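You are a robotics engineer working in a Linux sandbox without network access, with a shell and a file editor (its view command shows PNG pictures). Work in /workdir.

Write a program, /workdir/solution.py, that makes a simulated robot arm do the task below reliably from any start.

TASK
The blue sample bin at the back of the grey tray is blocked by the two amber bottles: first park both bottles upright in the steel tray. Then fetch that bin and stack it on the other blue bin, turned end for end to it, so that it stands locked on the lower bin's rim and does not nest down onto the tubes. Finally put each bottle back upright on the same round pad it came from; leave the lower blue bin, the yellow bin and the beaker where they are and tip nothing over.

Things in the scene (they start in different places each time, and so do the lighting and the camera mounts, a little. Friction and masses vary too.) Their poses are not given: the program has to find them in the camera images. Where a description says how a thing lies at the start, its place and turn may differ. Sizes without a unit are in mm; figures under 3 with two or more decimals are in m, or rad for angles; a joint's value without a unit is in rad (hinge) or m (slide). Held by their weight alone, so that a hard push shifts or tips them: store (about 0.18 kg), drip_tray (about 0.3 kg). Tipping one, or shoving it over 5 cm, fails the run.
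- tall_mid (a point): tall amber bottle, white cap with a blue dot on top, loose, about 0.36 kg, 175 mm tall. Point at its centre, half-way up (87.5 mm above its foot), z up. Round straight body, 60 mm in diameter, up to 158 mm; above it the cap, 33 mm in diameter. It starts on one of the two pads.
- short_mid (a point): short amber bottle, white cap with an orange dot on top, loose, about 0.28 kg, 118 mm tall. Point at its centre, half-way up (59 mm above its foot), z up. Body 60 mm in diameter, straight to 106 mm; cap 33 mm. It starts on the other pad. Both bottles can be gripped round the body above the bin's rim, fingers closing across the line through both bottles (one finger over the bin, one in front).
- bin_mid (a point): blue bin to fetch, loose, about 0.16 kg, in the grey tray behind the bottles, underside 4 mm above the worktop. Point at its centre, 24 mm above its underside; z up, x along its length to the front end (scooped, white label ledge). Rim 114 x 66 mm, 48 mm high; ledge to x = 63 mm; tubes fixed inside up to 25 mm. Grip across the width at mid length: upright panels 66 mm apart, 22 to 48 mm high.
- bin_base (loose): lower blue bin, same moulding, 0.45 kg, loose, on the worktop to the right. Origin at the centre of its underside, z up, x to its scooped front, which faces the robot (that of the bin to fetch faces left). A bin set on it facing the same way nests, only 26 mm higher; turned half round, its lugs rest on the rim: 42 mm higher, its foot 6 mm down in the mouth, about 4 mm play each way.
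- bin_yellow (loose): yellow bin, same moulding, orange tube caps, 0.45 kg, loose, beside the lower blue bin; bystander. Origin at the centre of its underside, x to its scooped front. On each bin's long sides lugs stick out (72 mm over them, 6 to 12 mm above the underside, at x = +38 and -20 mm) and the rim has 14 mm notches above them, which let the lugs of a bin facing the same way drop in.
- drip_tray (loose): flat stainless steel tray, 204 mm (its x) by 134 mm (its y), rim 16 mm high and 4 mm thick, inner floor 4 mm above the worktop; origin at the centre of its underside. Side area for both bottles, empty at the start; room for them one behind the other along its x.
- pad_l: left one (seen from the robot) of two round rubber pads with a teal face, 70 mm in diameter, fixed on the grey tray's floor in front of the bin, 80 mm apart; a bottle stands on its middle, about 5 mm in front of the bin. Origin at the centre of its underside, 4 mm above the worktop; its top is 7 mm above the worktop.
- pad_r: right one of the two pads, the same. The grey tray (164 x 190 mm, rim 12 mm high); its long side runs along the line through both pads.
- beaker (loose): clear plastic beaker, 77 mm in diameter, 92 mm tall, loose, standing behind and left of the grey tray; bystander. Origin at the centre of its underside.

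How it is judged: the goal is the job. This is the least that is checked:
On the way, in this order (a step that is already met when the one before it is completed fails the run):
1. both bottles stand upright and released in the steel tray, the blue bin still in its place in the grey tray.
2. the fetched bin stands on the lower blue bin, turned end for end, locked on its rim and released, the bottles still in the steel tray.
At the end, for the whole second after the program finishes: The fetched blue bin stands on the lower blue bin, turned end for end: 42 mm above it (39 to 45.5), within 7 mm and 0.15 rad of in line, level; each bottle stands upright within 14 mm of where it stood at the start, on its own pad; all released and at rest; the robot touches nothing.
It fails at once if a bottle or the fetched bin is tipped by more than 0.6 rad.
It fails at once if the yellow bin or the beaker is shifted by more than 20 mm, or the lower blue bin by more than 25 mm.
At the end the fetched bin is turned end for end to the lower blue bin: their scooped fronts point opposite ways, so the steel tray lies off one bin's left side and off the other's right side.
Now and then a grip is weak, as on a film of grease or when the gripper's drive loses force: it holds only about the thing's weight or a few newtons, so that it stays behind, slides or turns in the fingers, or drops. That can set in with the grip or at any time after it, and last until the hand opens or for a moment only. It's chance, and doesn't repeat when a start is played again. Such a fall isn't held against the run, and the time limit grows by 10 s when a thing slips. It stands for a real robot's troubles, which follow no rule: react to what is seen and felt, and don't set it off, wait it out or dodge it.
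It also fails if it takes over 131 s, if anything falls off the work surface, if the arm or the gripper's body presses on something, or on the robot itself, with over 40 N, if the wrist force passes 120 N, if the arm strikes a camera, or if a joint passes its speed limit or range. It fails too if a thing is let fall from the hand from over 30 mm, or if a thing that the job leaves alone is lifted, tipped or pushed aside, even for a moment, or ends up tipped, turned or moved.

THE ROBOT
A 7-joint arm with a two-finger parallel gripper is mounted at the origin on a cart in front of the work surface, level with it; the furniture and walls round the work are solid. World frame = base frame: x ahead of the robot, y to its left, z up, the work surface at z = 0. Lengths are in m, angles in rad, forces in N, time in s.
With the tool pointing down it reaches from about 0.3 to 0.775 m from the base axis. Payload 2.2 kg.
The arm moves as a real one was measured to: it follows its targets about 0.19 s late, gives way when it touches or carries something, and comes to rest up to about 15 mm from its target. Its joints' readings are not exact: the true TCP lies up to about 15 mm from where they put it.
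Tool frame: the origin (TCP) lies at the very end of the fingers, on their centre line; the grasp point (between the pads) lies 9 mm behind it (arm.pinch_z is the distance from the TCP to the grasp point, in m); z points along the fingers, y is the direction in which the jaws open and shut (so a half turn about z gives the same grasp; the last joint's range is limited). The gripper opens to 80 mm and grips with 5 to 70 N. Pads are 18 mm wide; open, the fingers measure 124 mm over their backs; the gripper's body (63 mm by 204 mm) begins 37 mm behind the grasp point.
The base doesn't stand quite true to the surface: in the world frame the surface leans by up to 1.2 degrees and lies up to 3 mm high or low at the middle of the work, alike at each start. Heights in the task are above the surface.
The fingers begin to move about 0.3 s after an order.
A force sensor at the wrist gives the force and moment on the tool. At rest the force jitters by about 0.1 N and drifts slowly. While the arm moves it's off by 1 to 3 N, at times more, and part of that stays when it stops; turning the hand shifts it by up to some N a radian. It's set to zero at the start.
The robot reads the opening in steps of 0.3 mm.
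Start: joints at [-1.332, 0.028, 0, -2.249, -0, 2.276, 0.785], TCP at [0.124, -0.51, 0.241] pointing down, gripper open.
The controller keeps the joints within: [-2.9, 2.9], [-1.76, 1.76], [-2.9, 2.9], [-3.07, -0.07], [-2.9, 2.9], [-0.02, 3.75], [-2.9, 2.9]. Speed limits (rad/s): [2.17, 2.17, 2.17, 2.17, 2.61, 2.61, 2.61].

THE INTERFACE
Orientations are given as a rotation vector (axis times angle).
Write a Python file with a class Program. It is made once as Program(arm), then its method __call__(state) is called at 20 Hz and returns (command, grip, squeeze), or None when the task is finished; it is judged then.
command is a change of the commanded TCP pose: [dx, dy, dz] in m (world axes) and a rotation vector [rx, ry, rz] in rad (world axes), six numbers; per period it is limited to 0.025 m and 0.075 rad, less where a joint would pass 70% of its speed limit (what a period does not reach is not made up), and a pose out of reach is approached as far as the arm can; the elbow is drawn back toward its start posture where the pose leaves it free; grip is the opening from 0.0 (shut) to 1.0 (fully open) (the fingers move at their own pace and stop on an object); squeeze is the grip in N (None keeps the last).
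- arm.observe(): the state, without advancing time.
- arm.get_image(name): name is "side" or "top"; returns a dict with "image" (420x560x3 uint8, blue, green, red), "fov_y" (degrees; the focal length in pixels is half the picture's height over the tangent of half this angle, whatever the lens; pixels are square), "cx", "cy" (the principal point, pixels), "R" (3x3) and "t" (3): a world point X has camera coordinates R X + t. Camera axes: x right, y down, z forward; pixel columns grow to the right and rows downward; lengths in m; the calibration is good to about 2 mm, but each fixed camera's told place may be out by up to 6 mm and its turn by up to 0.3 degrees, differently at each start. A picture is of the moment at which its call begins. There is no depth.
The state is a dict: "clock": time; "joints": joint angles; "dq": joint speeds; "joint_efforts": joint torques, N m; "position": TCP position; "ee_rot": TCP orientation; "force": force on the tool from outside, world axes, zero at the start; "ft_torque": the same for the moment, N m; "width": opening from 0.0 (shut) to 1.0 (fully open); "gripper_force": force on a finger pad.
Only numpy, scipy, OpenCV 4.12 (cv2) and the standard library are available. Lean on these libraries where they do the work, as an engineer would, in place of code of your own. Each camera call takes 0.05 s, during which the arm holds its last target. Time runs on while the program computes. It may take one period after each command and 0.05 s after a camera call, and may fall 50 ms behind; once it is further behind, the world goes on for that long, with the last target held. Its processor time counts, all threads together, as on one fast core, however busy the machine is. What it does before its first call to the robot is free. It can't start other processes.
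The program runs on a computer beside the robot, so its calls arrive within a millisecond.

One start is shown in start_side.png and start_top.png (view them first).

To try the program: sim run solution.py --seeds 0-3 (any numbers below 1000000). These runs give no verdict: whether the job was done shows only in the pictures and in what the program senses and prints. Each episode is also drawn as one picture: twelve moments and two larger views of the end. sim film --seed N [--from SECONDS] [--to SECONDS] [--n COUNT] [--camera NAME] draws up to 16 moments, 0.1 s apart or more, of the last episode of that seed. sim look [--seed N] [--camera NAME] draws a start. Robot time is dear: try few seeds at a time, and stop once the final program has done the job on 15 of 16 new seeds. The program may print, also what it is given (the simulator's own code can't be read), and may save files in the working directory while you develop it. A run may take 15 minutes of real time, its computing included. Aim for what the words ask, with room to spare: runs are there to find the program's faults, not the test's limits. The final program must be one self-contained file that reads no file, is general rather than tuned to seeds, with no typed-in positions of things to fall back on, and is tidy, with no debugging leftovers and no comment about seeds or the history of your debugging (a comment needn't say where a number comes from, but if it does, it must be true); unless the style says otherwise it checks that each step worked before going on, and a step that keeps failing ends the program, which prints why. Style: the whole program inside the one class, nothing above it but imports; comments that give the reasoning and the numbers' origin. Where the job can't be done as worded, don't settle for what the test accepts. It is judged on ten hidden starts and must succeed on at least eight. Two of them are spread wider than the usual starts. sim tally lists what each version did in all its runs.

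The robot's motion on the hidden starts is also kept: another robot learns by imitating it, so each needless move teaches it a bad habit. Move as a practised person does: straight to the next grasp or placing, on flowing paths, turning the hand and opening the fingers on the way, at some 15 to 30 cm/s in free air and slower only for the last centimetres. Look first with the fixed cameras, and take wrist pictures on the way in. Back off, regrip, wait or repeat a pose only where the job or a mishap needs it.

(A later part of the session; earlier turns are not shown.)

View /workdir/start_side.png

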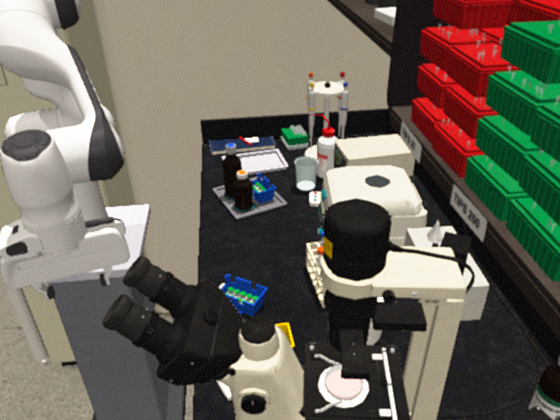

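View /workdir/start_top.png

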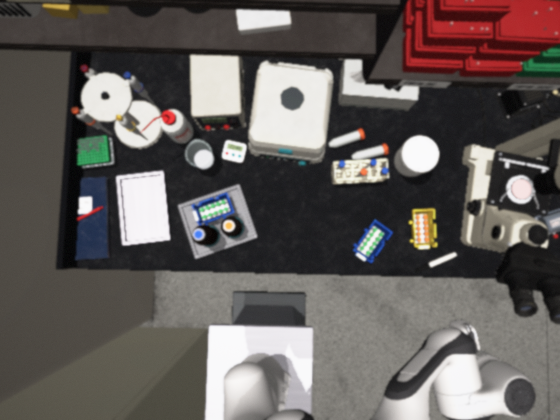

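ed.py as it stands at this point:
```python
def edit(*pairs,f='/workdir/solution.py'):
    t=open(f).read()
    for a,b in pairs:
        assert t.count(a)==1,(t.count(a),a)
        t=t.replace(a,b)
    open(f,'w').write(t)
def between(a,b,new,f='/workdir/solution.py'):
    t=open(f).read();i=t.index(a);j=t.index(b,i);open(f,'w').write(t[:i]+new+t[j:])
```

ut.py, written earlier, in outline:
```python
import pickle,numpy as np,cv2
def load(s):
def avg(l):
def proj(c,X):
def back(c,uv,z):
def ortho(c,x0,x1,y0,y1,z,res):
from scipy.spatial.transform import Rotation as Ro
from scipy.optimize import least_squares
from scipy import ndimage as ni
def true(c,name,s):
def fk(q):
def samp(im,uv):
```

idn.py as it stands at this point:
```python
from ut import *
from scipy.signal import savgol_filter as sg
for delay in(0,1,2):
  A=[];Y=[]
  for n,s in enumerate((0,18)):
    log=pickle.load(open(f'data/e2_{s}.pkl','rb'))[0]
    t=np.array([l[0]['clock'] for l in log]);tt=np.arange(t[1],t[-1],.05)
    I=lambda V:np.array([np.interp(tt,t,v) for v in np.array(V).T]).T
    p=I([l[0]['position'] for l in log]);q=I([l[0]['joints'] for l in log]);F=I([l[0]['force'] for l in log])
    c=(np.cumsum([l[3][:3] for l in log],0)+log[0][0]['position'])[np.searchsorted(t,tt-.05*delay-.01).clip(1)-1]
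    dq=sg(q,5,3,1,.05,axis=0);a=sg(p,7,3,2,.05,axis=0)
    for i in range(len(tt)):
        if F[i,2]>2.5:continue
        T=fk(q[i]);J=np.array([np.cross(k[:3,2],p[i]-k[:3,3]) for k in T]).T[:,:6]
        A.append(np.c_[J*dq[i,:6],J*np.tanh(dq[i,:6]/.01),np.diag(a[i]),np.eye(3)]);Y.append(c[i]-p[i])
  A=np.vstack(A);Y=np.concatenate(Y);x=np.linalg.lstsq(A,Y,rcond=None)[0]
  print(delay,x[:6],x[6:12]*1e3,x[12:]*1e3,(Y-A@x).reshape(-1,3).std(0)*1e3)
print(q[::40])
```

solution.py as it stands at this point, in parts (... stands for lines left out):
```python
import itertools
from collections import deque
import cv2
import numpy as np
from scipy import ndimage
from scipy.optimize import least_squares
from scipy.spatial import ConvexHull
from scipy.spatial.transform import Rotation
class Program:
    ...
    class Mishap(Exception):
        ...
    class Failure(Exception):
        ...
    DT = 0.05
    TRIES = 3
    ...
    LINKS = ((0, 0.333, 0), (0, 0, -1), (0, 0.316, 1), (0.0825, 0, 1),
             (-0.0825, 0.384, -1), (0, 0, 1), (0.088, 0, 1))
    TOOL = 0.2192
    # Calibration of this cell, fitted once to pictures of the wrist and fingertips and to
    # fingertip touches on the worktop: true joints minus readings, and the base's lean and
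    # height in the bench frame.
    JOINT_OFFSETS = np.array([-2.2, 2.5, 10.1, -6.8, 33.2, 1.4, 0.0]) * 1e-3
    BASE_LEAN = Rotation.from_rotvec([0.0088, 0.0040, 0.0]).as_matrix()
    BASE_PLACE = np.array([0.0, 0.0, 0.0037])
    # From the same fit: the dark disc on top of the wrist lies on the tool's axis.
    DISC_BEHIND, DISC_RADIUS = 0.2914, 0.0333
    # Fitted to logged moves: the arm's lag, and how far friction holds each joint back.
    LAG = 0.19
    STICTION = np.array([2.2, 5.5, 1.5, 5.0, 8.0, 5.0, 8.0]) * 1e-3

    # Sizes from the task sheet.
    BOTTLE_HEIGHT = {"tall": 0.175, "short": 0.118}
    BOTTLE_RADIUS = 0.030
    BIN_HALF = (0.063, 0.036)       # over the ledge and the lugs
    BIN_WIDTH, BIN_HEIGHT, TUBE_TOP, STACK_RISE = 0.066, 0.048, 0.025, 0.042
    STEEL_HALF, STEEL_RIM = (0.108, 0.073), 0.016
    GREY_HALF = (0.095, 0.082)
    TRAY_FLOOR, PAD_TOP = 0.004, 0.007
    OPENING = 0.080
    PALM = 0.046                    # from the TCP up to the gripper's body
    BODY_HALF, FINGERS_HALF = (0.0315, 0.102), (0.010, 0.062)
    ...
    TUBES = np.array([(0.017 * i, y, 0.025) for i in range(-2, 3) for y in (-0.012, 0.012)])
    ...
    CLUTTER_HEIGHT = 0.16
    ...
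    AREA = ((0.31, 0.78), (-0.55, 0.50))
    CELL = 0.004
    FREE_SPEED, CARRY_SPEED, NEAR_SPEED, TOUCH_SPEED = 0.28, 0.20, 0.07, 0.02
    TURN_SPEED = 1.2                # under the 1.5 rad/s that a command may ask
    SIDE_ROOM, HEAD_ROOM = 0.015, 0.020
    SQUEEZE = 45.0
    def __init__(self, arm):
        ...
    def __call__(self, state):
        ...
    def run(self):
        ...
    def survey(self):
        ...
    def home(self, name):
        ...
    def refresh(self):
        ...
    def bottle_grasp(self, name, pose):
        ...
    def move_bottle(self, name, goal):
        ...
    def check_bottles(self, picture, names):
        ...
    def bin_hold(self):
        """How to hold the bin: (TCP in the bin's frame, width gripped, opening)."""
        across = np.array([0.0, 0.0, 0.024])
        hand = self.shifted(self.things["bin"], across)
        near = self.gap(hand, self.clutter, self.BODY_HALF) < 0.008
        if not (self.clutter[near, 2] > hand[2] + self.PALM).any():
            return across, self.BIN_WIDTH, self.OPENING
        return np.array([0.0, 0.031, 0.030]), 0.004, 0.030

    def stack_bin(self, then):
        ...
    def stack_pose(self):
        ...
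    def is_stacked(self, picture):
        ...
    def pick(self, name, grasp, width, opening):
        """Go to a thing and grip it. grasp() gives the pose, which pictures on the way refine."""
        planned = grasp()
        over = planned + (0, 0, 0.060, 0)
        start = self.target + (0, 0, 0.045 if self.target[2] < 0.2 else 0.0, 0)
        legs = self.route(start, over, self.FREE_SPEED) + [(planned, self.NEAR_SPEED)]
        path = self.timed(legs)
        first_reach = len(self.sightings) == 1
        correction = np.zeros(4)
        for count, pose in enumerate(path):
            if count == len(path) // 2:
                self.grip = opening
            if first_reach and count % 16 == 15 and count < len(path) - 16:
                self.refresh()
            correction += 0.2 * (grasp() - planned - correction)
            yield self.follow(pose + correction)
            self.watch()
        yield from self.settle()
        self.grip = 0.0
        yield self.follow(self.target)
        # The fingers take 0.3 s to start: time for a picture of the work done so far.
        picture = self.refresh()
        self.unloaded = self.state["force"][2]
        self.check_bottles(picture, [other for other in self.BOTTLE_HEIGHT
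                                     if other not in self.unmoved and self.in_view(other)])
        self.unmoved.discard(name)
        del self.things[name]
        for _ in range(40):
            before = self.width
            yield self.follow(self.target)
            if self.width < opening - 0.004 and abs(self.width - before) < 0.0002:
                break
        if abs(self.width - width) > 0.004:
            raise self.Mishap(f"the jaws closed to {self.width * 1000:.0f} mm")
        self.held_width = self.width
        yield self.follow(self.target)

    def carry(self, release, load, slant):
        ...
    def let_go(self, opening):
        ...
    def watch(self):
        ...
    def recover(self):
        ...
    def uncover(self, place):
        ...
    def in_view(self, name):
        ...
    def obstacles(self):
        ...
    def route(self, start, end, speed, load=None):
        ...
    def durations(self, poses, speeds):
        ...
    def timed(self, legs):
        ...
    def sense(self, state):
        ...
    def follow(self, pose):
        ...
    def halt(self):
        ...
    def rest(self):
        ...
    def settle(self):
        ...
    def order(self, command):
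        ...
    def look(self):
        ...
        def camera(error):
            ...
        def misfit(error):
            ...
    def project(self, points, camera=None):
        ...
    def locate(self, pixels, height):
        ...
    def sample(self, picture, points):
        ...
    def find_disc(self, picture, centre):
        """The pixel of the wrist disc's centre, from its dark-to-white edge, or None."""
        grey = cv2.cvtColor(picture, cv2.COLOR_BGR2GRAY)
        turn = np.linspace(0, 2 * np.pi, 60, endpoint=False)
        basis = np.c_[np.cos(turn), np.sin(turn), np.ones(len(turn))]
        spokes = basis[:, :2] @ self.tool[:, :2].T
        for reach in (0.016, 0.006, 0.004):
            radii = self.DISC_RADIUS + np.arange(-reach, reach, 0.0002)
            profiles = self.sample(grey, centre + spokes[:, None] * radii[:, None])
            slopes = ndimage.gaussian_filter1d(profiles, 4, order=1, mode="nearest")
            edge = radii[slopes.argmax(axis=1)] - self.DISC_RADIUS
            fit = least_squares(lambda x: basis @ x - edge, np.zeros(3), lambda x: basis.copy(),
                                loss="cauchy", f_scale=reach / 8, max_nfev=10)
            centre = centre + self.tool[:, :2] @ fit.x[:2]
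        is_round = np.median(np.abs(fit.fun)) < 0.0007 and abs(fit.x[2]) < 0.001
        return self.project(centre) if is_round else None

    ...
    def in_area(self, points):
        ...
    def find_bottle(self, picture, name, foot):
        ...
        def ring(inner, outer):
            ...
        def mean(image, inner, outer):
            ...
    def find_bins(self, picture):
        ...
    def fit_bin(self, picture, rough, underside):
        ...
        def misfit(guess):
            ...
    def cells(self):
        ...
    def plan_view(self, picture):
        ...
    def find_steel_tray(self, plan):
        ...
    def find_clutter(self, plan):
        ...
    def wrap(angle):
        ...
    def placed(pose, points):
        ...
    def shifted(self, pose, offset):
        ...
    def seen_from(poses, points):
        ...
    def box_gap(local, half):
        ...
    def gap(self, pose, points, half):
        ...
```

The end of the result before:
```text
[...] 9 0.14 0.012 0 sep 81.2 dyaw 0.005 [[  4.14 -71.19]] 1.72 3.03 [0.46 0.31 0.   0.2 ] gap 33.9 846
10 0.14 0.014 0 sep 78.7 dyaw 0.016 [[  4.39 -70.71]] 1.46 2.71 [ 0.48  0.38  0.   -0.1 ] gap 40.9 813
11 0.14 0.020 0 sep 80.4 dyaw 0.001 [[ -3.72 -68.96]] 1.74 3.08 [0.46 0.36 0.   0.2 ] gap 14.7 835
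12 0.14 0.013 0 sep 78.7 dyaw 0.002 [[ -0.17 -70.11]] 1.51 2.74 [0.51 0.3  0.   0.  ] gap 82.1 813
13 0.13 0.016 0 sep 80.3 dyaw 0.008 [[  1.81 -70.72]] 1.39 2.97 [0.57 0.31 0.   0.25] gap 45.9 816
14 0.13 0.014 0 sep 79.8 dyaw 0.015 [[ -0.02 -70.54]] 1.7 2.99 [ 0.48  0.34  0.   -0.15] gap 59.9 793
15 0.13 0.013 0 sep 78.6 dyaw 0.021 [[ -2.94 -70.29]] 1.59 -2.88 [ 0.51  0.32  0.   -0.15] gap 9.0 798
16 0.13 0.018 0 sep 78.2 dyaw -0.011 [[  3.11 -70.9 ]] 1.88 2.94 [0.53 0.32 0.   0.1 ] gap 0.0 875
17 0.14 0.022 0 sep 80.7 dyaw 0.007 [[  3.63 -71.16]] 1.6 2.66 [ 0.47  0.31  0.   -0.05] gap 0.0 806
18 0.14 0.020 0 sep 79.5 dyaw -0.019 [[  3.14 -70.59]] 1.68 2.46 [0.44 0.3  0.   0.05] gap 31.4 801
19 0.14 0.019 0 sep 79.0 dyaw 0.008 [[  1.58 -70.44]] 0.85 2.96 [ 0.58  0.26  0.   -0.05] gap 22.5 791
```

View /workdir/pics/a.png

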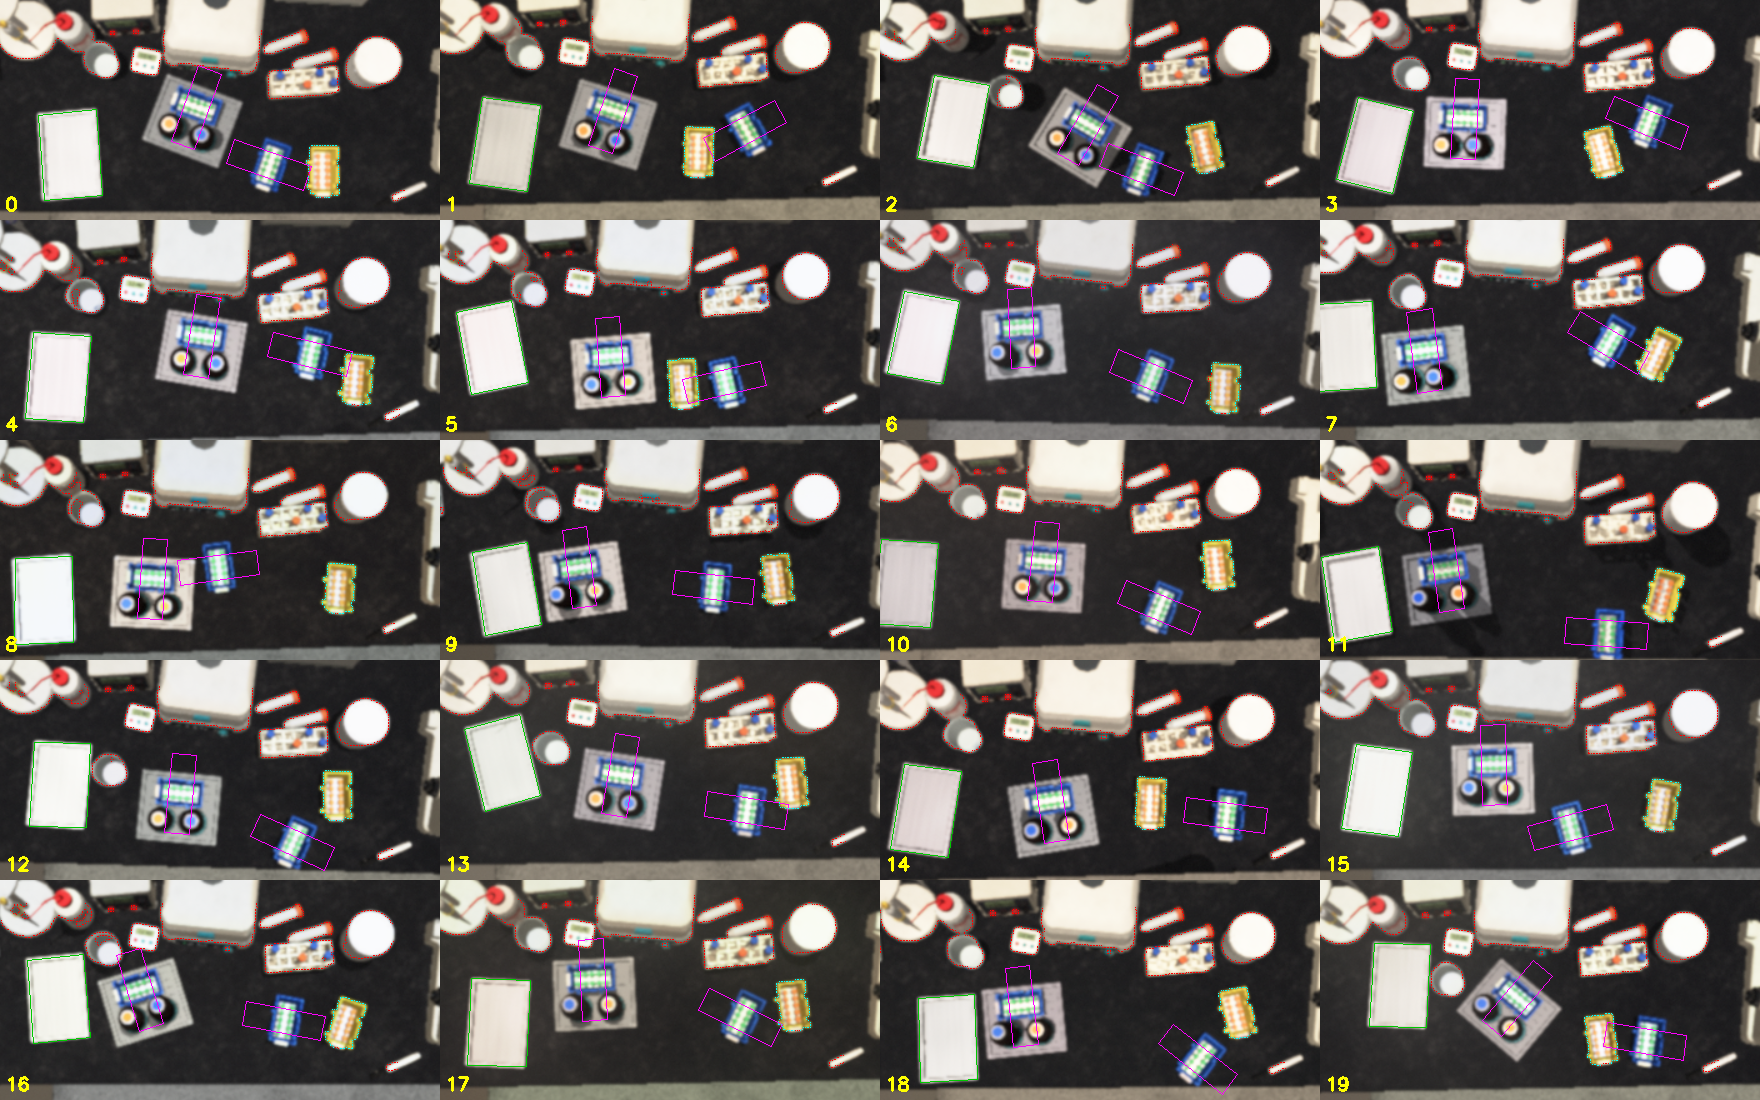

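```bash
cd /workdir; python3 - <<'E'
from ed import *
edit(('loss="cauchy", f_scale=reach / 8, max_nfev=10)','loss="cauchy", f_scale=reach / 8, x_scale=0.002, ftol=1e-3)'),
("self.BODY_HALF) < 0.008","self.BODY_HALF) < 0.018"),("len(self.sightings) == 1","len(self.sightings) <= 1"))
E
OPENBLAS_NUM_THREADS=1 python3 offl.py | cut -c1-60
cat > tail.py <<'E'

import pickle as _pk
_Base=Program
class Program(_Base):
    def __init__(s,arm):
        s._log=[];s._pics=[];s._ev=[];s._tag=None
        super().__init__(arm)
        class A:
            observe=arm.observe
            def get_image(_,n):
                r=arm.get_image(n); s._pics.append((n,s.state,r)); return r
        s.arm=A()
    def _say(s,*a):
        print('%.2f'%s.state['clock'],*a); s._ev.append((s.state['clock'],a))
    def pick(s,name,*a,**k):
        yield from super().pick(name,*a,**k); s._say('gripped',name,'w %.1f'%(s.width*1e3),'err',((s.pose-s.target)*1e3).round(1),'n',len(s.sightings))
    def carry(s,release,*a,**k):
        r=yield from super().carry(release,*a,**k); s._say('  down',((s.pose-release)*1e3).round(1),'w %.1f'%(s.width*1e3)); return r
    def check_bottles(s,p,names):
        for n in names: s._say('     seen',n,((s.find_bottle(p,n,s.things[n][2])-s.things[n][:3])*1e3)[:2].round(1))
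        super().check_bottles(p,names)
    def is_stacked(s,p):
        g=s.stack_pose();b=s.fit_bin(p,g,g[2]);s._say('     STACK',(s.seen_from(g,b[None])*1e3).round(1),'%.3f'%s.wrap(b[3]-g[3]));return super().is_stacked(p)
    def __call__(s,st):
        r=None
        try: r=super().__call__(st)
        finally:
            s._log.append((st,s.pose,s.target,s.error,s.grip,s.held_width,r,s.unloaded))
            tag='%.5f'%s._pics[0][2]['t'][0]
            with open('/workdir/data/l_%s.pkl'%tag,'ab' if s._tag else 'wb') as f: _pk.dump(s._log[-1],f)
            if not s._tag: print('TAG',tag);s._tag=tag
            if r is None: _pk.dump((s._pics,s._ev),open('/workdir/data/r_%s.pkl'%tag,'wb'))
        return r
E
cat > go.sh <<'E'
cat solution.py tail.py $2 > dev.py; sim run dev.py --seeds $1 > log.txt; python3 - <<'P'
import re,os
t=open('log.txt').read()
for s,tag in re.findall(r'seed (\d+):.*?TAG (\S+)',t,re.S):
    for k in 'lr':
        if os.path.exists(f'data/{k}_{tag}.pkl'): os.rename(f'data/{k}_{tag}.pkl',f'data/{k}{s}.pkl')
P
grep -v -e TAG -e printed: log.txt | sed 's/(forces smoothed.*limit)//'; cat log.txt >> all.txt
E
cat >> ut.py <<'E'
def rlog(s):
    o=[]
    with open(f'/workdir/data/l{s}.pkl','rb') as f:
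        while 1:
            try:o.append(pickle.load(f))
            except EOFError:return o
E
cat > show.py <<'E'
from ut import *
import sys
s,a,b,k=map(float,sys.argv[1:5])
f=lambda v,m=1,d=1:' '.join('%6.*f'%(d,x*m) for x in v)
for st,p,t,e,g,h,r,u in [l for l in rlog(int(s)) if a<=l[0]['clock']<=b][::int(k)]:
    print('%5.2f'%st['clock'],f(p,1e3,0),'|e',f(e[:3],1e3),'|F',f(st['force']-[0,0,u]),'|w %.1f g %.1f'%(st['width']*80,st['gripper_force']))
E
time sh go.sh 0-1
```

```text
0 0.13 0.015 0 sep 79.9 dyaw -0.025 [[  0.16 -69.05]] 1.23 2
1 0.13 0.016 0 sep 81.3 dyaw 0.025 [[  0.51 -70.61]] 1.23 -2
2 0.13 0.010 0 sep 80.3 dyaw -0.036 [[ -2.21 -70.91]] 1.02 2
3 0.13 0.016 0 sep 80.6 dyaw 0.024 [[  2.7  -70.56]] 1.51 2.
4 0.13 0.018 0 sep 79.5 dyaw -0.020 [[  2.53 -70.1 ]] 1.39 2
5 0.13 0.011 0 sep 78.4 dyaw 0.009 [[  3.88 -71.55]] 1.63 -2
6 0.13 0.015 0 sep 81.5 dyaw 0.023 [[  4.46 -71.34]] 1.66 2.
7 0.13 0.013 0 sep 80.7 dyaw -0.028 [[ -2.02 -70.82]] 1.7 2.
8 0.13 0.009 0 sep 80.1 dyaw -0.002 [[  3.77 -69.88]] 1.48 -
9 0.13 0.011 0 sep 81.2 dyaw 0.005 [[  4.14 -71.19]] 1.72 3.
10 0.13 0.013 0 sep 78.7 dyaw 0.016 [[  4.39 -70.71]] 1.46 2
11 0.13 0.013 0 sep 80.4 dyaw 0.001 [[ -3.72 -68.96]] 1.74 3
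12 0.13 0.011 0 sep 78.7 dyaw 0.002 [[ -0.17 -70.11]] 1.51 2
13 0.12 0.014 0 sep 80.3 dyaw 0.008 [[  1.81 -70.72]] 1.39 2
14 0.12 0.013 0 sep 79.8 dyaw 0.015 [[ -0.02 -70.54]] 1.7 2.
15 0.12 0.013 0 sep 78.6 dyaw 0.021 [[ -2.94 -70.29]] 1.59 -
16 0.12 0.018 0 sep 78.2 dyaw -0.011 [[  3.11 -70.9 ]] 1.88 
17 0.12 0.019 0 sep 80.7 dyaw 0.007 [[  3.63 -71.16]] 1.6 2.
18 0.12 0.014 0 sep 79.5 dyaw -0.019 [[  3.14 -70.59]] 1.68 
19 0.13 0.017 0 sep 79.0 dyaw 0.008 [[  1.58 -70.44]] 0.85 2
seed 0: stopped at 0.00 s: the program stopped with an error, or used up its computing time (0.0 s)
  peaks : {'wrist_N': 0.0, 'joint_speed': 0.0}
    Traceback (most recent call last):
      File "/workdir/dev.py", line 656, in __call__
        try: r=super().__call__(st)
               ~~~~~~~~~~~~~~~~^^^^
      File "/workdir/dev.py", line 87, in __call__
        return next(self.job, None)
      File "/workdir/dev.py", line 97, in run
        self.survey()
        ~~~~~~~~~~~^^
      File "/workdir/dev.py", line 117, in survey
        self.first = self.look()
                     ~~~~~~~~~^^
      File "/workdir/dev.py", line 428, in look
        self.sense(self.arm.observe())
                   ~~~~~~~~~~~~~~~~^^
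    TypeError: make.<locals>.<lambda>() takes 0 positional arguments but 1 was given
    
    During handling of the above exception, another exception occurred:
    
    Traceback (most recent call last):
      File "/workdir/dev.py", line 659, in __call__
        tag='%.5f'%s._pics[0][2]['t'][0]
                   ~~~~~~~^^^
    IndexError: list index out of range
seed 1: stopped at 0.00 s: the program stopped with an error, or used up its computing time (0.0 s)
  peaks : {'wrist_N': 0.0, 'joint_speed': 0.0}
    Traceback (most recent call last):
      File "/workdir/dev.py", line 656, in __call__
        try: r=super().__call__(st)
               ~~~~~~~~~~~~~~~~^^^^
      File "/workdir/dev.py", line 87, in __call__
        return next(self.job, None)
      File "/workdir/dev.py", line 97, in run
        self.survey()
        ~~~~~~~~~~~^^
      File "/workdir/dev.py", line 117, in survey
        self.first = self.look()
                     ~~~~~~~~~^^
      File "/workdir/dev.py", line 428, in look
        self.sense(self.arm.observe())
                   ~~~~~~~~~~~~~~~~^^
    TypeError: make.<locals>.<lambda>() takes 0 positional arguments but 1 was given
    
    During handling of the above exception, another exception occurred:
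    
    Traceback (most recent call last):
      File "/workdir/dev.py", line 659, in __call__
        tag='%.5f'%s._pics[0][2]['t'][0]
                   ~~~~~~~^^^
    IndexError: list index out of range
2 run

real	0m0.872s
user	0m0.048s
sys	0m0.019s
```

```bash
cd /workdir; sed -i 's/observe=arm.observe/observe=staticmethod(arm.observe)/' tail.py
sed 's/^            centre = centre + self.tool.*/&; print(reach,fit.x*1e3,np.median(abs(fit.fun))*1e3,fit.nfev)/' solution.py > /tmp/sd.py; PYTHONPATH=/tmp python3 - <<'E'
from ut import *
from sd import Program
class Arm:
    def observe(s): return st
    def get_image(s,n): return im
P=Program(Arm())
for _,c,st,im in pickle.load(open('data/e1_0.pkl','rb'))[1][:8:2]: P.look();print(len(P.sightings),P.camera_error)
E
```

```text
Traceback (most recent call last):
  File "<stdin>", line 1, in <module>
  File "/workdir/ut.py", line 1, in <module>
    import pickle,numpy as np,cv2
ModuleNotFoundError: No module named 'cv2'
```

```bash
cd /workdir; python3 - <<'E'
from ut import *
import sys;sys.path.append('/tmp')
from sd import Program
class Arm:
    def observe(s): return st
    def get_image(s,n): return im
P=Program(Arm())
for _,c,st,im in pickle.load(open('data/e1_0.pkl','rb'))[1][:8:2]: P.look();print(len(P.sightings),P.camera_error)
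E
```

```text
0.016 [ 0.28 -3.29 -2.36] 1.144863746366591 5
0.006 [-0.3   0.01 -2.04] 0.9786989634431916 6
0.004 [-0.04  0.19 -2.03] 0.720743551128299 7
0 [0. 0. 0. 0. 0. 0.]
0.016 [ 0.38 -1.58 -1.03] 1.1726995255681156 4
0.006 [ 0.66  0.26 -0.82] 1.0549008717715644 5
0.004 [-0.02  0.07 -0.92] 0.872752481192634 7
0 [0. 0. 0. 0. 0. 0.]
0.016 [ 2.11 -1.55 -0.53] 0.8584477911008546 5
0.006 [ 0.29  0.32 -0.24] 0.6240322615926323 4
0.004 [ 0.18  0.13 -0.17] 0.5625646060655756 4
1 [ 0.41 -0.03 -0.13 -0.58 -0.01  0.08]
0.016 [ 0.35 -0.36 -0.13] 0.5755596276373136 4
0.006 [ 0.1   0.11 -0.19] 0.5387008662348547 4
0.004 [ 0.06  0.21 -0.1 ] 0.44858977092788693 4
2 [ 0.43 -0.    0.   -0.7  -0.06 -0.07]
```

```bash
cd /workdir; sed -i 's/print(reach,/print((edge*1e3).round(1) if reach<.005 else 0,/' /tmp/sd.py; python3 - <<'E'
from ut import *
import sys;sys.path.append('/tmp')
from sd import Program
class Arm:
    def observe(s): return st
    def get_image(s,n): return im
for off in(1,0):
  P=Program(Arm());P.JOINT_OFFSETS=P.JOINT_OFFSETS*off
  for _,c,st,im in pickle.load(open('data/e1_0.pkl','rb'))[1][:1]: P.look();print(cap(im,st)[2:])
g=np.random.rand(50,50).astype(np.float32);m=(np.random.rand(5,5,2)*40+3).astype(np.float32)
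print(cv2.remap(g,m,None,cv2.INTER_CUBIC)-samp(g,m))
E
```

```text
0 [ 0.28 -3.29 -2.36] 1.144863746366591 5
0 [-0.3   0.01 -2.04] 0.9786989634431916 6
[-2.4 -2.6 -2.6 -2.8 -2.4 -2.2 -2.6 -2.  -2.2 -1.8 -1.2 -1.  -0.6 -2.4  1.8  0.8  0.2 -0.2  0.   0.4  1.2 -3.2 -1.4  0.8  0.6 -0.4 -1.  -1.4 -1.8 -2.  -2.6 -2.8 -2.8 -2.8 -2.8 -3.  -3.  -3.  -3.
 -2.8 -2.8 -2.2 -1.8 -2.2 -1.6 -1.6 -1.2 -0.8 -0.8 -1.2 -1.  -1.6 -1.6 -2.2 -2.  -1.  -0.4 -2.2 -2.2 -2.8] [-0.04  0.19 -2.03] 0.720743551128299 7
(np.float64(0.03285850995069822), np.float64(0.0002317291846500799))
0 [-1.98 -5.66 -2.97] 1.1749578963699074 6
0 [ 0.1   0.06 -2.69] 1.0064801959281553 7
[-2.8 -2.8 -2.8 -2.6 -2.6 -2.8 -2.8 -2.6 -2.8 -2.2 -2.2 -2.  -0.8 -2.4  1.6  0.6  0.  -0.4 -0.2  0.2  1.   2.2 -1.8  0.4  0.8  0.2 -0.4 -1.2 -1.8 -1.8 -2.4 -2.8 -2.8 -2.8 -2.8 -3.2 -3.  -3.2 -3.
 -3.  -3.  -2.8 -2.4 -2.4 -2.2 -2.2 -1.8 -1.6 -1.4 -1.6 -1.6 -1.8 -2.2 -2.4 -2.6 -1.2 -1.  -2.4 -2.2 -2.8] [-0.11  0.16 -2.33] 0.5313353847087071 9
(np.float64(0.03285850995069822), np.float64(0.0002317291846500799))
[[0. 0. 0. 0. 0.]
 [0. 0. 0. 0. 0.]
 [0. 0. 0. 0. 0.]
 [0. 0. 0. 0. 0.]
 [0. 0. 0. 0. 0.]]
```

```bash
cd /workdir; python3 - <<'E'
from ut import *
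o=[]
for f,s in(('e2_0',0),('e2_18',18),('e1_1',1)):
  S=[x for x in pickle.load(open(f'data/{f}.pkl','rb'))[1] if x[:2]==('s','top')]
  for _,c,st,im in S[:14:2] if f[1]=='2' else S[:7]:
    im=true(im,c,s);p=cap(im,st)[0];T=fk(st['joints'])[5][:3,:3]
    a,b=np.meshgrid(*[np.arange(-120,120)*.0004]*2);w=samp(im['image'],proj(im,p+a[...,None]*T[:,0]+b[...,None]*T[:,2]))
    cv2.circle(w,(120,120),83,(0,0,255));o.append(w)
cv2.imwrite('pics/a.png',np.vstack([np.hstack(o[i:i+7]) for i in range(0,21,7)]))
E
```

View /workdir/pics/a.png

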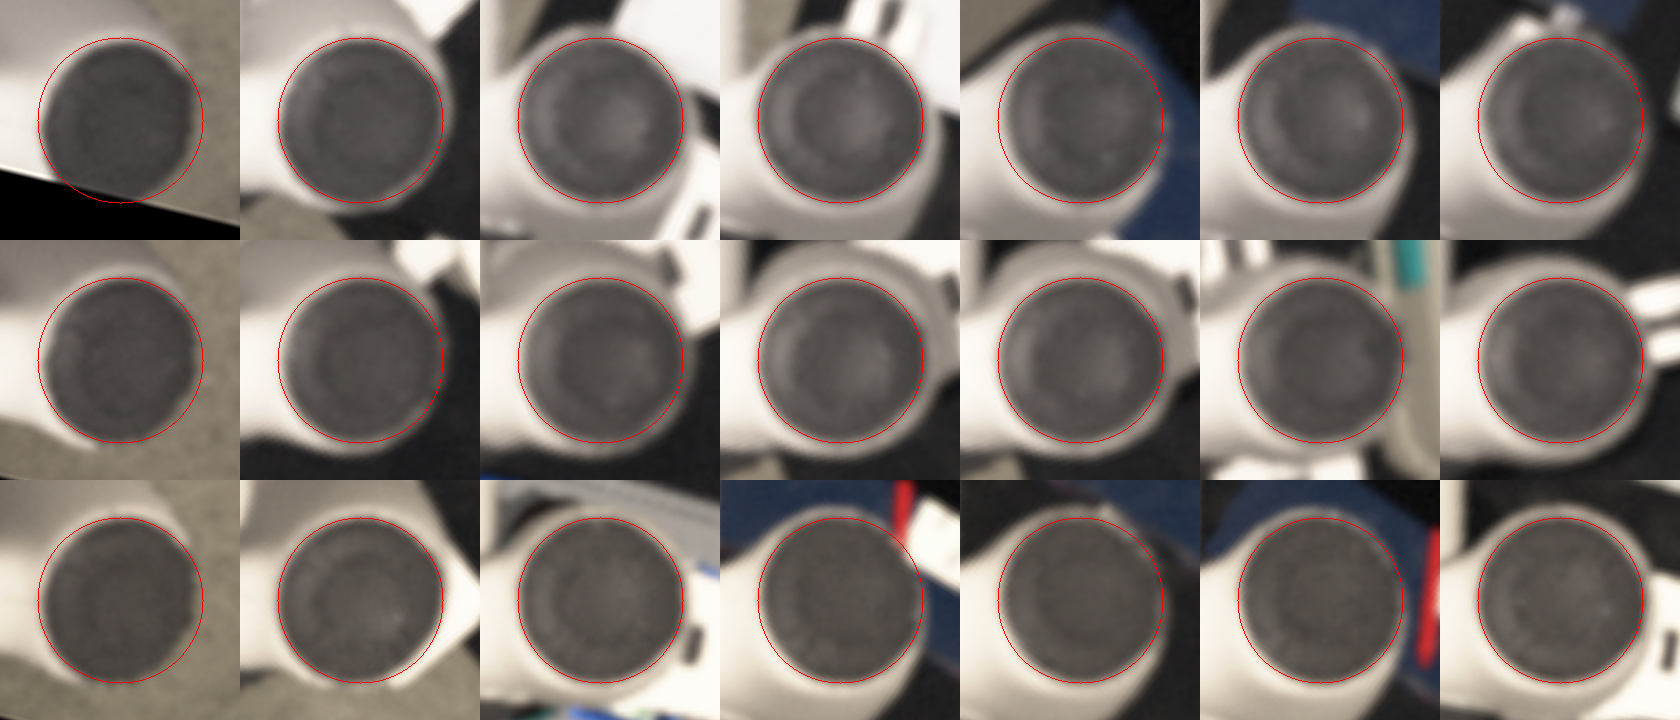

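```bash
cd /workdir; python3 - <<'E'
from ed import *
edit(("< 0.0007 and abs(fit.x[2]) < 0.001","< 0.0013 and abs(fit.x[2]) < 0.0012"),("0.2914, 0.0333","0.2914, 0.033"))
E
time sh go.sh 0-1
```

```text
seed 0: ran (24.78 s, 0.13 s of it while the program computed)
  peaks : {'wrist_N': 4.83, 'joint_speed': 0.62}
    6.08 gripped short w 59.1 err [ 0.2 -0.1 -0.3 -2.1] n 5
    9.28   down [ 3.3  1.7  0.1 -9.1] w 59.1
    14.18      seen short [ 1.3 -0.8]
    14.83 gripped tall w 59.1 err [ 1.6  0.5 -0.7 -2.6] n 6
    18.48   down [ 1.6  0.8 -0.4 -6.9] w 59.1
    Stopped: the tall bottle is not seen standing upright
seed 1: ran (23.83 s, 0.13 s of it while the program computed)
  peaks : {'wrist_N': 4.82, 'joint_speed': 0.7}
    6.08 gripped short w 59.1 err [ 0.3 -0.2 -0.3 -2. ] n 6
    9.23   down [ 3.1  2.3  0.  -9.5] w 59.1
    13.33      seen short [-0.4 -0.4]
    13.98 gripped tall w 59.1 err [ 0.7 -0.2 -1.6  0.8] n 7
    17.58   down [ 2.   0.3 -1.2 -3.6] w 59.1
    Stopped: the tall bottle is not seen standing upright
seed 0 drawn, picture: /workdir/pics/film_30_0.png
seed 1 drawn, picture: /workdir/pics/film_30_1.png
2 run

real	0m24.467s
user	0m0.046s
sys	0m0.019s
```

```bash
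cd /workdir; python3 show.py 0 3.5 19 3; python3 - <<'E'
from ut import *
cv2.imwrite('pics/a.png',np.hstack([cv2.resize(pickle.load(open(f'data/r{s}.pkl','rb'))[0][-1][2]['image'][150:300,130:310],None,fx=5,fy=5,interpolation=cv2.INTER_CUBIC) for s in(0,1)]))
E
```

View /workdir/pics/a.png

```text
 3.58    527     32    115   1259 |e   -4.2   -1.7    9.9 |F   -1.0   -2.6   -1.0 |w 80.0 g 0.0
 3.73    526     29    106   1256 |e   -3.9    1.6   10.8 |F   -1.2   -2.5   -0.7 |w 80.0 g 0.0
 3.88    528     30    104   1249 |e   -5.6    0.8    4.2 |F   -1.0   -2.5    0.0 |w 80.0 g 0.0
 4.03    529     32    100   1243 |e   -7.0   -1.2   -2.2 |F   -1.4   -1.7    0.6 |w 80.0 g 0.0
 4.18    528     32     92   1238 |e   -5.6   -1.3   -2.0 |F   -1.1   -2.5   -0.1 |w 80.0 g 0.0
 4.33    525     31     84   1235 |e   -3.2    0.0    2.4 |F   -1.6   -2.2   -0.5 |w 80.0 g 0.0
 4.48    524     30     81   1234 |e   -2.1    1.1    4.7 |F   -1.5   -2.2   -0.3 |w 80.0 g 0.0
 4.63    525     30     81   1236 |e   -2.4    0.9    4.8 |F   -1.2   -2.1   -0.0 |w 80.0 g 0.0
 4.78    525     31     81   1238 |e   -2.4    0.5    4.9 |F   -1.4   -2.2   -0.2 |w 80.0 g 0.0
 4.93    525     31     81   1233 |e   -2.5    0.2    4.8 |F   -1.2   -2.0   -0.2 |w 80.0 g 0.0
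 5.08    525     31     82   1226 |e   -2.9   -0.1    3.6 |F   -1.2   -2.3   -0.2 |w 80.0 g 0.0
 5.23    525     31     84   1220 |e   -2.6   -0.4    2.1 |F   -1.2   -2.5    0.2 |w 80.0 g 0.0
 5.38    524     32     85   1221 |e   -1.6   -0.5    1.0 |F   -1.1   -2.0    0.0 |w 80.0 g 0.0
 5.58    523     31     86   1225 |e   -0.5   -0.1    0.4 |F   -1.2   -2.3    0.1 |w 80.0 g 0.0
 5.73    522     31     86   1226 |e   -0.3    0.1    0.3 |F   -1.1   -2.4    0.4 |w 77.9 g 0.0
 5.88    522     31     86   1228 |e   -0.2    0.1    0.3 |F   -1.2   -2.3    0.2 |w 64.4 g 0.0
 6.03    522     31     86   1229 |e   -0.2    0.1    0.3 |F   -0.8   -2.3   -0.2 |w 59.1 g 45.0
 6.18    522     31     86   1229 |e   -0.2    0.1    0.3 |F   -0.8   -2.3   -0.4 |w 59.1 g 45.0
 6.33    522     31     86   1230 |e   -0.3    0.1    0.5 |F   -0.3   -2.5   -1.7 |w 59.1 g 45.0
 6.48    520     31     86   1227 |e    0.6    0.0    2.9 |F   -1.1   -2.4   -2.7 |w 59.1 g 45.0
 6.63    516     33     88   1224 |e    1.4   -0.7    7.6 |F   -1.5   -2.2   -3.3 |w 59.1 g 45.0
 6.78    514     37     98   1223 |e   -0.6    0.2    8.4 |F   -1.6   -2.8   -3.2 |w 59.1 g 45.0
 6.93    511     46    111   1190 |e   -1.1    4.8    2.5 |F   -1.2   -3.1   -1.9 |w 59.1 g 45.0
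 7.08    508     67    120   1097 |e    0.2    8.0   -4.7 |F   -0.7   -3.0   -1.6 |w 59.1 g 45.0
 7.23    503     99    122    971 |e    5.2    5.4   -6.1 |F   -1.4   -1.2   -2.8 |w 59.1 g 45.0
 7.38    497    133    121    836 |e   10.6    1.4   -5.4 |F   -2.0   -1.5   -2.4 |w 59.1 g 45.0
 7.53    497    163    120    694 |e    9.8    1.1   -4.8 |F   -1.6   -1.0   -2.7 |w 59.1 g 45.0
 7.68    501    191    119    552 |e    5.6    3.4   -3.4 |F   -2.4   -1.7   -2.4 |w 59.1 g 45.0
 7.83    504    220    117    407 |e    2.6    4.2   -1.6 |F   -1.3   -1.0   -2.5 |w 59.1 g 45.0
 7.98    504    251    115    270 |e    1.7    2.6   -0.3 |F   -2.2   -1.3   -2.7 |w 59.1 g 45.0
 8.13    504    279    113    159 |e    1.9   -1.5   -0.7 |F   -1.9   -0.5   -2.6 |w 59.1 g 45.0
 8.28    504    297    109     92 |e    1.4   -6.8   -2.0 |F   -1.5    0.4   -2.6 |w 59.1 g 45.0
 8.43    505    300    102     68 |e    0.4   -7.1   -1.6 |F   -2.0   -0.5   -2.5 |w 59.1 g 45.0
 8.58    506    295     94     60 |e   -0.6   -2.0    0.7 |F   -1.6   -0.9   -3.3 |w 59.1 g 45.0
 8.73    508    293     90     58 |e   -2.1   -0.6    1.3 |F   -1.1   -0.9   -2.5 |w 59.1 g 45.0
 8.88    509    294     89     67 |e   -3.3   -1.4    0.2 |F   -1.6   -0.7   -2.8 |w 59.1 g 45.0
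 9.03    509    295     87     79 |e   -3.9   -1.9   -0.8 |F   -1.6   -1.1   -2.0 |w 59.1 g 45.0
 9.18    509    294     83     87 |e   -3.1   -1.6   -0.6 |F   -1.6   -1.0   -2.4 |w 59.1 g 45.0
 9.33    509    295     83     92 |e    0.0    0.0    0.0 |F   -2.0   -1.4    1.6 |w 59.1 g 45.0
 9.48    509    295     83     96 |e    0.0    0.0    0.0 |F   -1.5   -1.0    0.0 |w 59.1 g 45.0
 9.63    509    295     83     97 |e    0.0    0.0    0.0 |F   -1.4   -0.8    0.3 |w 61.1 g 0.0
 9.78    509    295     83     98 |e    0.0    0.0    0.0 |F   -1.6   -1.1    0.2 |w 74.7 g 0.0
 9.93    509    295     83     99 |e   -0.3   -0.5   -0.0 |F   -1.8   -1.0    0.2 |w 79.7 g 0.0
10.08    509    295     83     99 |e   -0.3   -0.5    0.2 |F   -1.5   -0.9    0.3 |w 80.0 g 0.0
10.23    510    295     84     99 |e   -0.9   -0.6    1.9 |F   -1.9   -0.9   -0.1 |w 80.0 g 0.0
10.38    511    296     89     98 |e   -2.6   -1.4    4.7 |F   -1.7   -0.8   -0.3 |w 80.0 g 0.0
10.53    511    296     99     99 |e   -2.6   -1.3    7.4 |F   -1.4   -1.0   -0.2 |w 80.0 g 0.0
10.68    511    295    115    100 |e   -2.2   -1.4    5.6 |F   -1.1   -0.7    0.6 |w 80.0 g 0.0
10.83    511    290    134    125 |e   -2.4   -6.0    1.5 |F   -1.8   -0.3    0.1 |w 80.0 g 0.0
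10.98    511    272    149    199 |e   -3.9  -12.7   -1.0 |F   -1.5    0.3    0.3 |w 80.0 g 0.0
11.13    513    232    159    314 |e   -7.0  -10.8   -1.5 |F   -1.9   -0.8    0.5 |w 80.0 g 0.0
11.28    512    181    167    447 |e   -8.2   -1.1   -0.8 |F   -1.9   -1.5    0.2 |w 80.0 g 0.0
11.43    508    134    176    584 |e   -6.2    5.0   -0.6 |F   -1.2   -2.5   -1.1 |w 80.0 g 0.0
11.58    502     93    184    730 |e   -1.9    4.9   -0.4 |F   -2.0   -1.6   -0.1 |w 80.0 g 0.0
11.73    496     56    193    877 |e    2.0    1.3   -0.7 |F   -0.7   -2.5    0.5 |w 80.0 g 0.0
11.88    494     17    201   1020 |e    2.6   -0.8   -2.4 |F   -1.8   -2.8   -0.2 |w 80.0 g 0.0
12.03    493    -21    205   1143 |e    2.4    2.2   -4.9 |F   -1.4   -3.6    0.0 |w 80.0 g 0.0
12.18    489    -46    203   1224 |e    5.5    7.6   -7.2 |F   -1.0   -3.5    0.7 |w 80.0 g 0.0
12.33    484    -52    194   1258 |e    9.5    8.6   -7.9 |F   -1.3   -2.4    1.0 |w 80.0 g 0.0
12.48    486    -48    182   1268 |e    7.8    4.9   -5.7 |F   -1.2   -1.7    0.7 |w 80.0 g 0.0
12.63    489    -45    167   1276 |e    4.8    1.4   -1.8 |F   -1.5   -1.7    0.5 |w 80.0 g 0.0
12.78    491    -44    154   1267 |e    3.2    0.8    0.9 |F   -1.4   -1.9    0.2 |w 80.0 g 0.0
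12.93    492    -45    145   1254 |e    2.3    1.4    2.4 |F   -1.2   -2.4   -0.1 |w 80.0 g 0.0
13.08    492    -45    140   1245 |e    1.8    1.4    3.4 |F   -0.8   -2.2    0.3 |w 80.0 g 0.0
13.23    493    -44    140   1239 |e    1.4    0.7    3.4 |F   -1.1   -2.2    0.1 |w 80.0 g 0.0
13.38    493    -44    140   1236 |e    1.0    0.2    3.3 |F   -1.2   -2.3    0.0 |w 80.0 g 0.0
13.53    493    -44    140   1234 |e    0.9    0.0    3.3 |F   -1.4   -2.1    0.1 |w 80.0 g 0.0
13.68    493    -44    140   1232 |e    0.4    0.1    3.0 |F   -1.2   -2.2    0.2 |w 80.0 g 0.0
13.83    494    -44    141   1231 |e   -0.3    0.1    2.5 |F   -1.5   -2.4    0.1 |w 80.0 g 0.0
13.98    495    -43    141   1230 |e   -0.8   -0.1    2.2 |F   -1.4   -2.2    0.4 |w 80.0 g 0.0
14.13    495    -43    141   1230 |e   -1.0   -0.2    2.0 |F   -1.3   -2.1    0.2 |w 80.0 g 0.0
14.33    495    -43    141   1229 |e   -1.1   -0.3    1.8 |F   -1.4   -2.1   -0.0 |w 80.0 g 0.0
14.48    495    -43    142   1229 |e   -1.3   -0.4    1.4 |F   -1.4   -2.2   -0.0 |w 77.9 g 0.0
14.63    495    -43    142   1229 |e   -1.5   -0.4    0.9 |F   -1.4   -2.5   -0.2 |w 64.4 g 0.0
14.78    495    -43    142   1228 |e   -1.6   -0.5    0.7 |F   -1.6   -2.2   -1.1 |w 59.1 g 45.0
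14.93    495    -43    142   1228 |e   -1.6   -0.5    0.7 |F   -1.6   -2.3   -0.7 |w 59.1 g 45.0
15.08    496    -43    142   1228 |e   -1.7   -0.5    0.9 |F   -1.2   -2.3   -2.8 |w 59.1 g 45.0
15.23    496    -43    143   1226 |e   -3.1   -0.5    3.0 |F   -1.2   -2.7   -4.6 |w 59.1 g 45.0
15.38    495    -41    147   1228 |e   -5.5   -0.9    6.4 |F   -1.1   -2.9   -4.8 |w 59.1 g 45.0
15.53    491    -37    156   1223 |e   -6.7   -0.9    6.5 |F   -1.2   -2.9   -4.6 |w 59.1 g 45.0
15.68    485    -27    169   1190 |e   -5.9    2.8    1.2 |F   -0.3   -3.1   -4.0 |w 59.1 g 45.0
15.83    476     -8    177   1118 |e   -3.9    6.7   -4.4 |F   -0.8   -2.9   -3.3 |w 59.1 g 45.0
15.98    467     24    178   1022 |e   -1.0    4.2   -5.6 |F   -1.3   -2.3   -3.7 |w 59.1 g 45.0
16.13    457     58    176    916 |e    2.1   -0.9   -3.3 |F   -1.3   -1.6   -4.6 |w 59.1 g 45.0
16.28    450     88    174    803 |e    3.5   -1.7   -1.4 |F   -1.7   -1.9   -4.7 |w 59.1 g 45.0
16.43    443    115    174    690 |e    3.5    1.0   -1.6 |F   -2.2   -2.9   -4.0 |w 59.1 g 45.0
16.58    435    142    174    584 |e    5.0    3.6   -1.9 |F   -1.8   -1.7   -4.4 |w 59.1 g 45.0
16.73    427    170    175    480 |e    6.8    4.2   -2.7 |F   -1.7   -0.7   -3.7 |w 59.1 g 45.0
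16.88    421    201    175    377 |e    6.4    3.2   -2.9 |F   -0.9   -1.6   -3.7 |w 59.1 g 45.0
17.03    416    230    174    279 |e    4.9    2.5   -2.0 |F   -1.9   -1.2   -3.0 |w 59.1 g 45.0
17.18    412    258    172    189 |e    3.2    1.4   -1.3 |F   -2.2   -0.2   -4.1 |w 59.1 g 45.0
17.33    409    280    169    119 |e    2.3   -3.1   -2.4 |F   -1.6    0.0   -4.2 |w 59.1 g 45.0
17.48    407    289    163     85 |e    3.2   -6.8   -3.1 |F   -1.6    0.3   -4.4 |w 59.1 g 45.0
17.63    407    287    154     75 |e    3.0   -3.7   -0.6 |F   -1.9   -0.2   -4.8 |w 59.1 g 45.0
17.78    411    283    148     69 |e   -1.0    0.2    2.3 |F   -1.5   -1.0   -4.1 |w 59.1 g 45.0
17.93    413    282    144     69 |e   -2.8    0.9    3.5 |F   -1.2   -0.7   -3.9 |w 59.1 g 45.0
18.08    411    283    141     74 |e   -1.4   -0.3    2.7 |F   -1.3   -0.6   -4.1 |w 59.1 g 45.0
18.23    410    284    140     83 |e   -0.0   -1.0    1.2 |F   -2.9   -2.0   -0.2 |w 59.1 g 45.0
18.38    411    284    140     90 |e   -0.9   -1.0   -1.7 |F   -1.5   -0.6   -1.9 |w 59.1 g 45.0
18.53    412    284    140     95 |e    0.0    0.0    0.0 |F   -2.3   -1.0    1.0 |w 59.1 g 45.0
18.68    412    284    140     99 |e    0.0    0.0    0.0 |F   -2.5   -0.8    0.9 |w 59.1 g 45.0
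18.83    412    284    140    101 |e    0.0    0.0    0.0 |F   -1.9   -0.6   -0.2 |w 61.1 g 0.0
18.98    413    283    139    101 |e    0.0    0.0    0.0 |F   -1.4   -1.1   -0.2 |w 74.7 g 0.0
```

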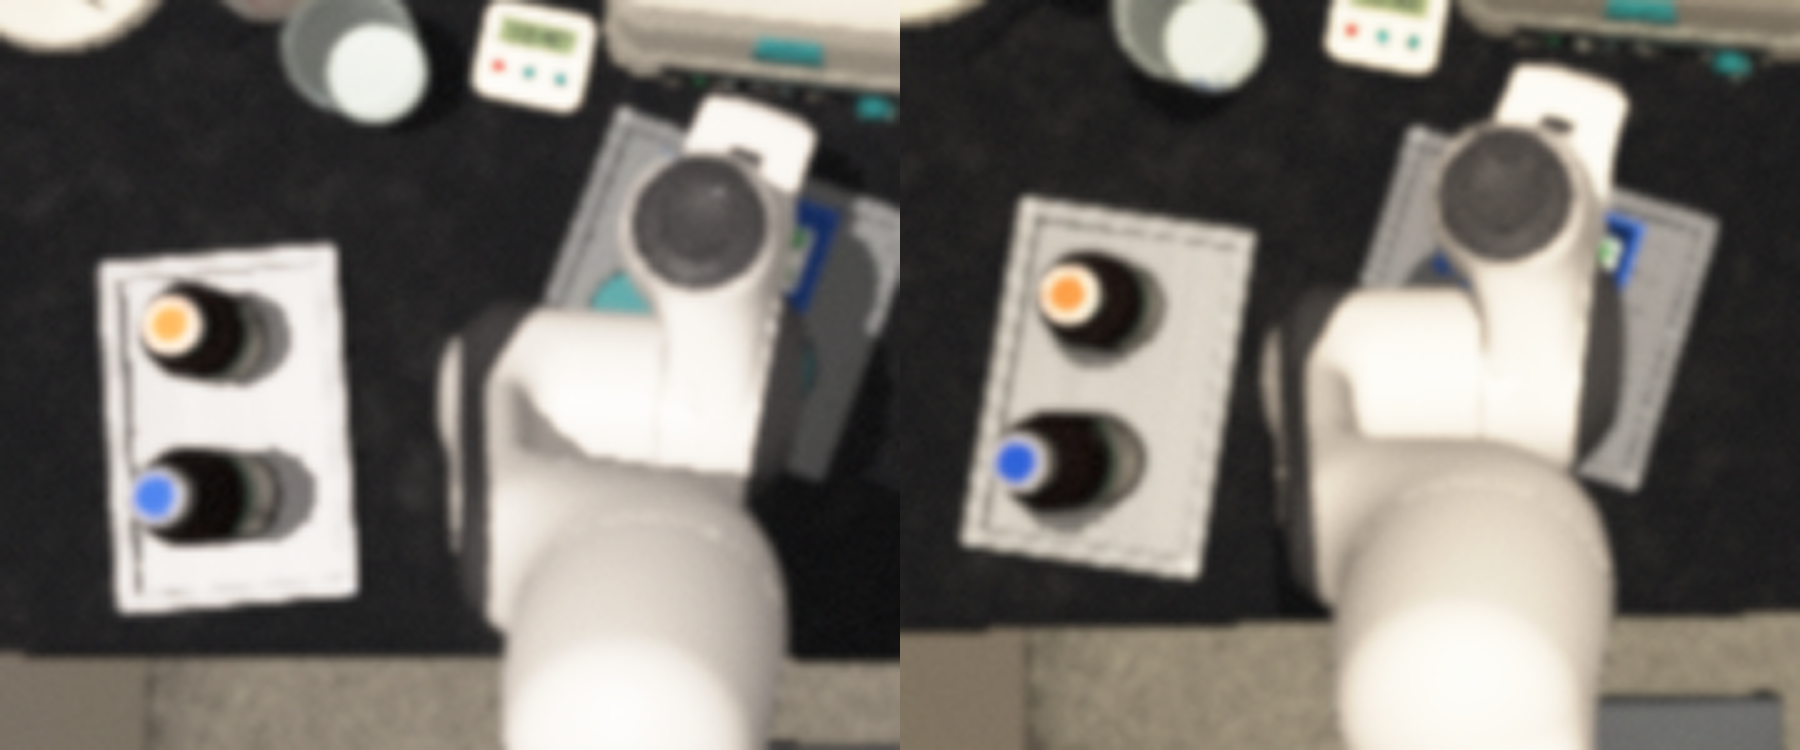

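```bash
cd /workdir; cat > idn.py <<'E'
from ut import *
import sys
from scipy.signal import savgol_filter as sg
logs=[[(l[0],l[3],0) for l in pickle.load(open(f'data/e2_{s}.pkl','rb'))[0]] for s in(0,18)]+[[(l[0],l[6][0],l[5]) for l in rlog(s) if l[6]] for s in map(int,sys.argv[1:])]
for delay in(1,2,3):
  A=[];Y=[];A2=[];Y2=[]
  for log in logs:
    t=np.array([l[0]['clock'] for l in log]);tt=np.arange(t[1],t[-1],.05)
    I=lambda V,d=0:np.array([np.interp(tt-d,t,v) for v in np.array(V).T]).T
    p=I([l[0]['position'] for l in log]);q=I([l[0]['joints'] for l in log]);F=I([l[0]['force'] for l in log])
    held=I([[bool(l[2])*1.] for l in log])[:,0]*ni.gaussian_filter1d(F[:,2],2)
    R=Ro.from_rotvec(log[0][0]['ee_rot']);Rs=[R]
    for l in log[:-1]: R=Ro.from_rotvec(l[1][3:])*R;Rs.append(R)
    C=np.vstack([np.zeros(3),np.cumsum([l[1][:3] for l in log[:-1]],0)])+log[0][0]['position']
    c=I(C,.05*delay);cr=Ro.from_quat(I([r.as_quat() for r in Rs],.05*delay))
    dq=sg(q,5,3,1,.05,axis=0);ddq=sg(q,7,3,2,.05,axis=0);a=sg(p,7,3,2,.05,axis=0)
    for i in range(len(tt)):
        if F[i,2]>1.5 or min(abs(dq[i,[1,3]]))<.015 or abs(dq[i,0])<.015:continue
        T=fk(q[i]);J=np.array([np.r_[np.cross(k[:3,2],p[i]-k[:3,3]),k[:3,2]*.2] for k in T]).T
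        er=(cr[i]*(Ro.from_matrix(T[6][:3,:3])*Ro.from_euler('z',-np.pi/4)).inv()).as_rotvec()*.2
        A.append(np.c_[J*dq[i],J*np.tanh(dq[i]/.01),J*ddq[i],J[:,1]*ddq[i,3],J[:,3]*ddq[i,1],J*1,J@J[2]*held[i]]);Y.append(np.r_[c[i]-p[i],er])
  A=np.vstack(A);Y=np.concatenate(Y);x=np.linalg.lstsq(A,Y,rcond=None)[0]
  print(delay,len(Y)//6,'lag',x[:7],'\nfric',x[7:14]*1e3,'\nacc',x[14:23]*1e3,'\nconst',x[23:]*1e3,'\nres',(Y-A@x).reshape(-1,6).std(0)*1e3)
E
python3 idn.py 0
```

```text
1 679 lag [0.12 0.19 0.11 0.19 0.12 0.22 0.14] 
fric [ 1.41  7.34  0.64  6.2  13.07 11.54 15.22] 
acc [11.02 17.48  7.89 12.11  1.87  9.89  5.03  1.37  4.19] 
const [ 2.73 -6.52 -1.01 -6.36  3.11 -4.28 -1.52 -4.04] 
res [3.35 2.17 3.35 1.6  1.87 1.15]
2 679 lag [0.07 0.15 0.07 0.15 0.08 0.17 0.09] 
fric [ 0.87  6.7   0.27  5.96 12.34 11.81 14.81] 
acc [ 6.06  8.82  3.14  5.41 -3.86  4.5  -1.21  0.47  1.84] 
const [ 2.58 -6.27 -0.81 -5.36  3.01 -4.94 -1.25 -3.89] 
res [2.97 1.91 3.1  1.52 1.78 1.12]
3 679 lag [0.03 0.1  0.02 0.1  0.03 0.12 0.04] 
fric [ 0.63  6.25  0.06  5.78 11.81 11.81 14.65] 
acc [ 2.85  1.66  0.05  0.61 -7.8   0.82 -4.94 -0.25 -0.58] 
const [ 2.61 -6.11 -0.82 -4.65  3.09 -5.4  -1.13 -3.74] 
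res [2.75 1.9  3.04 1.48 1.75 1.13]
```

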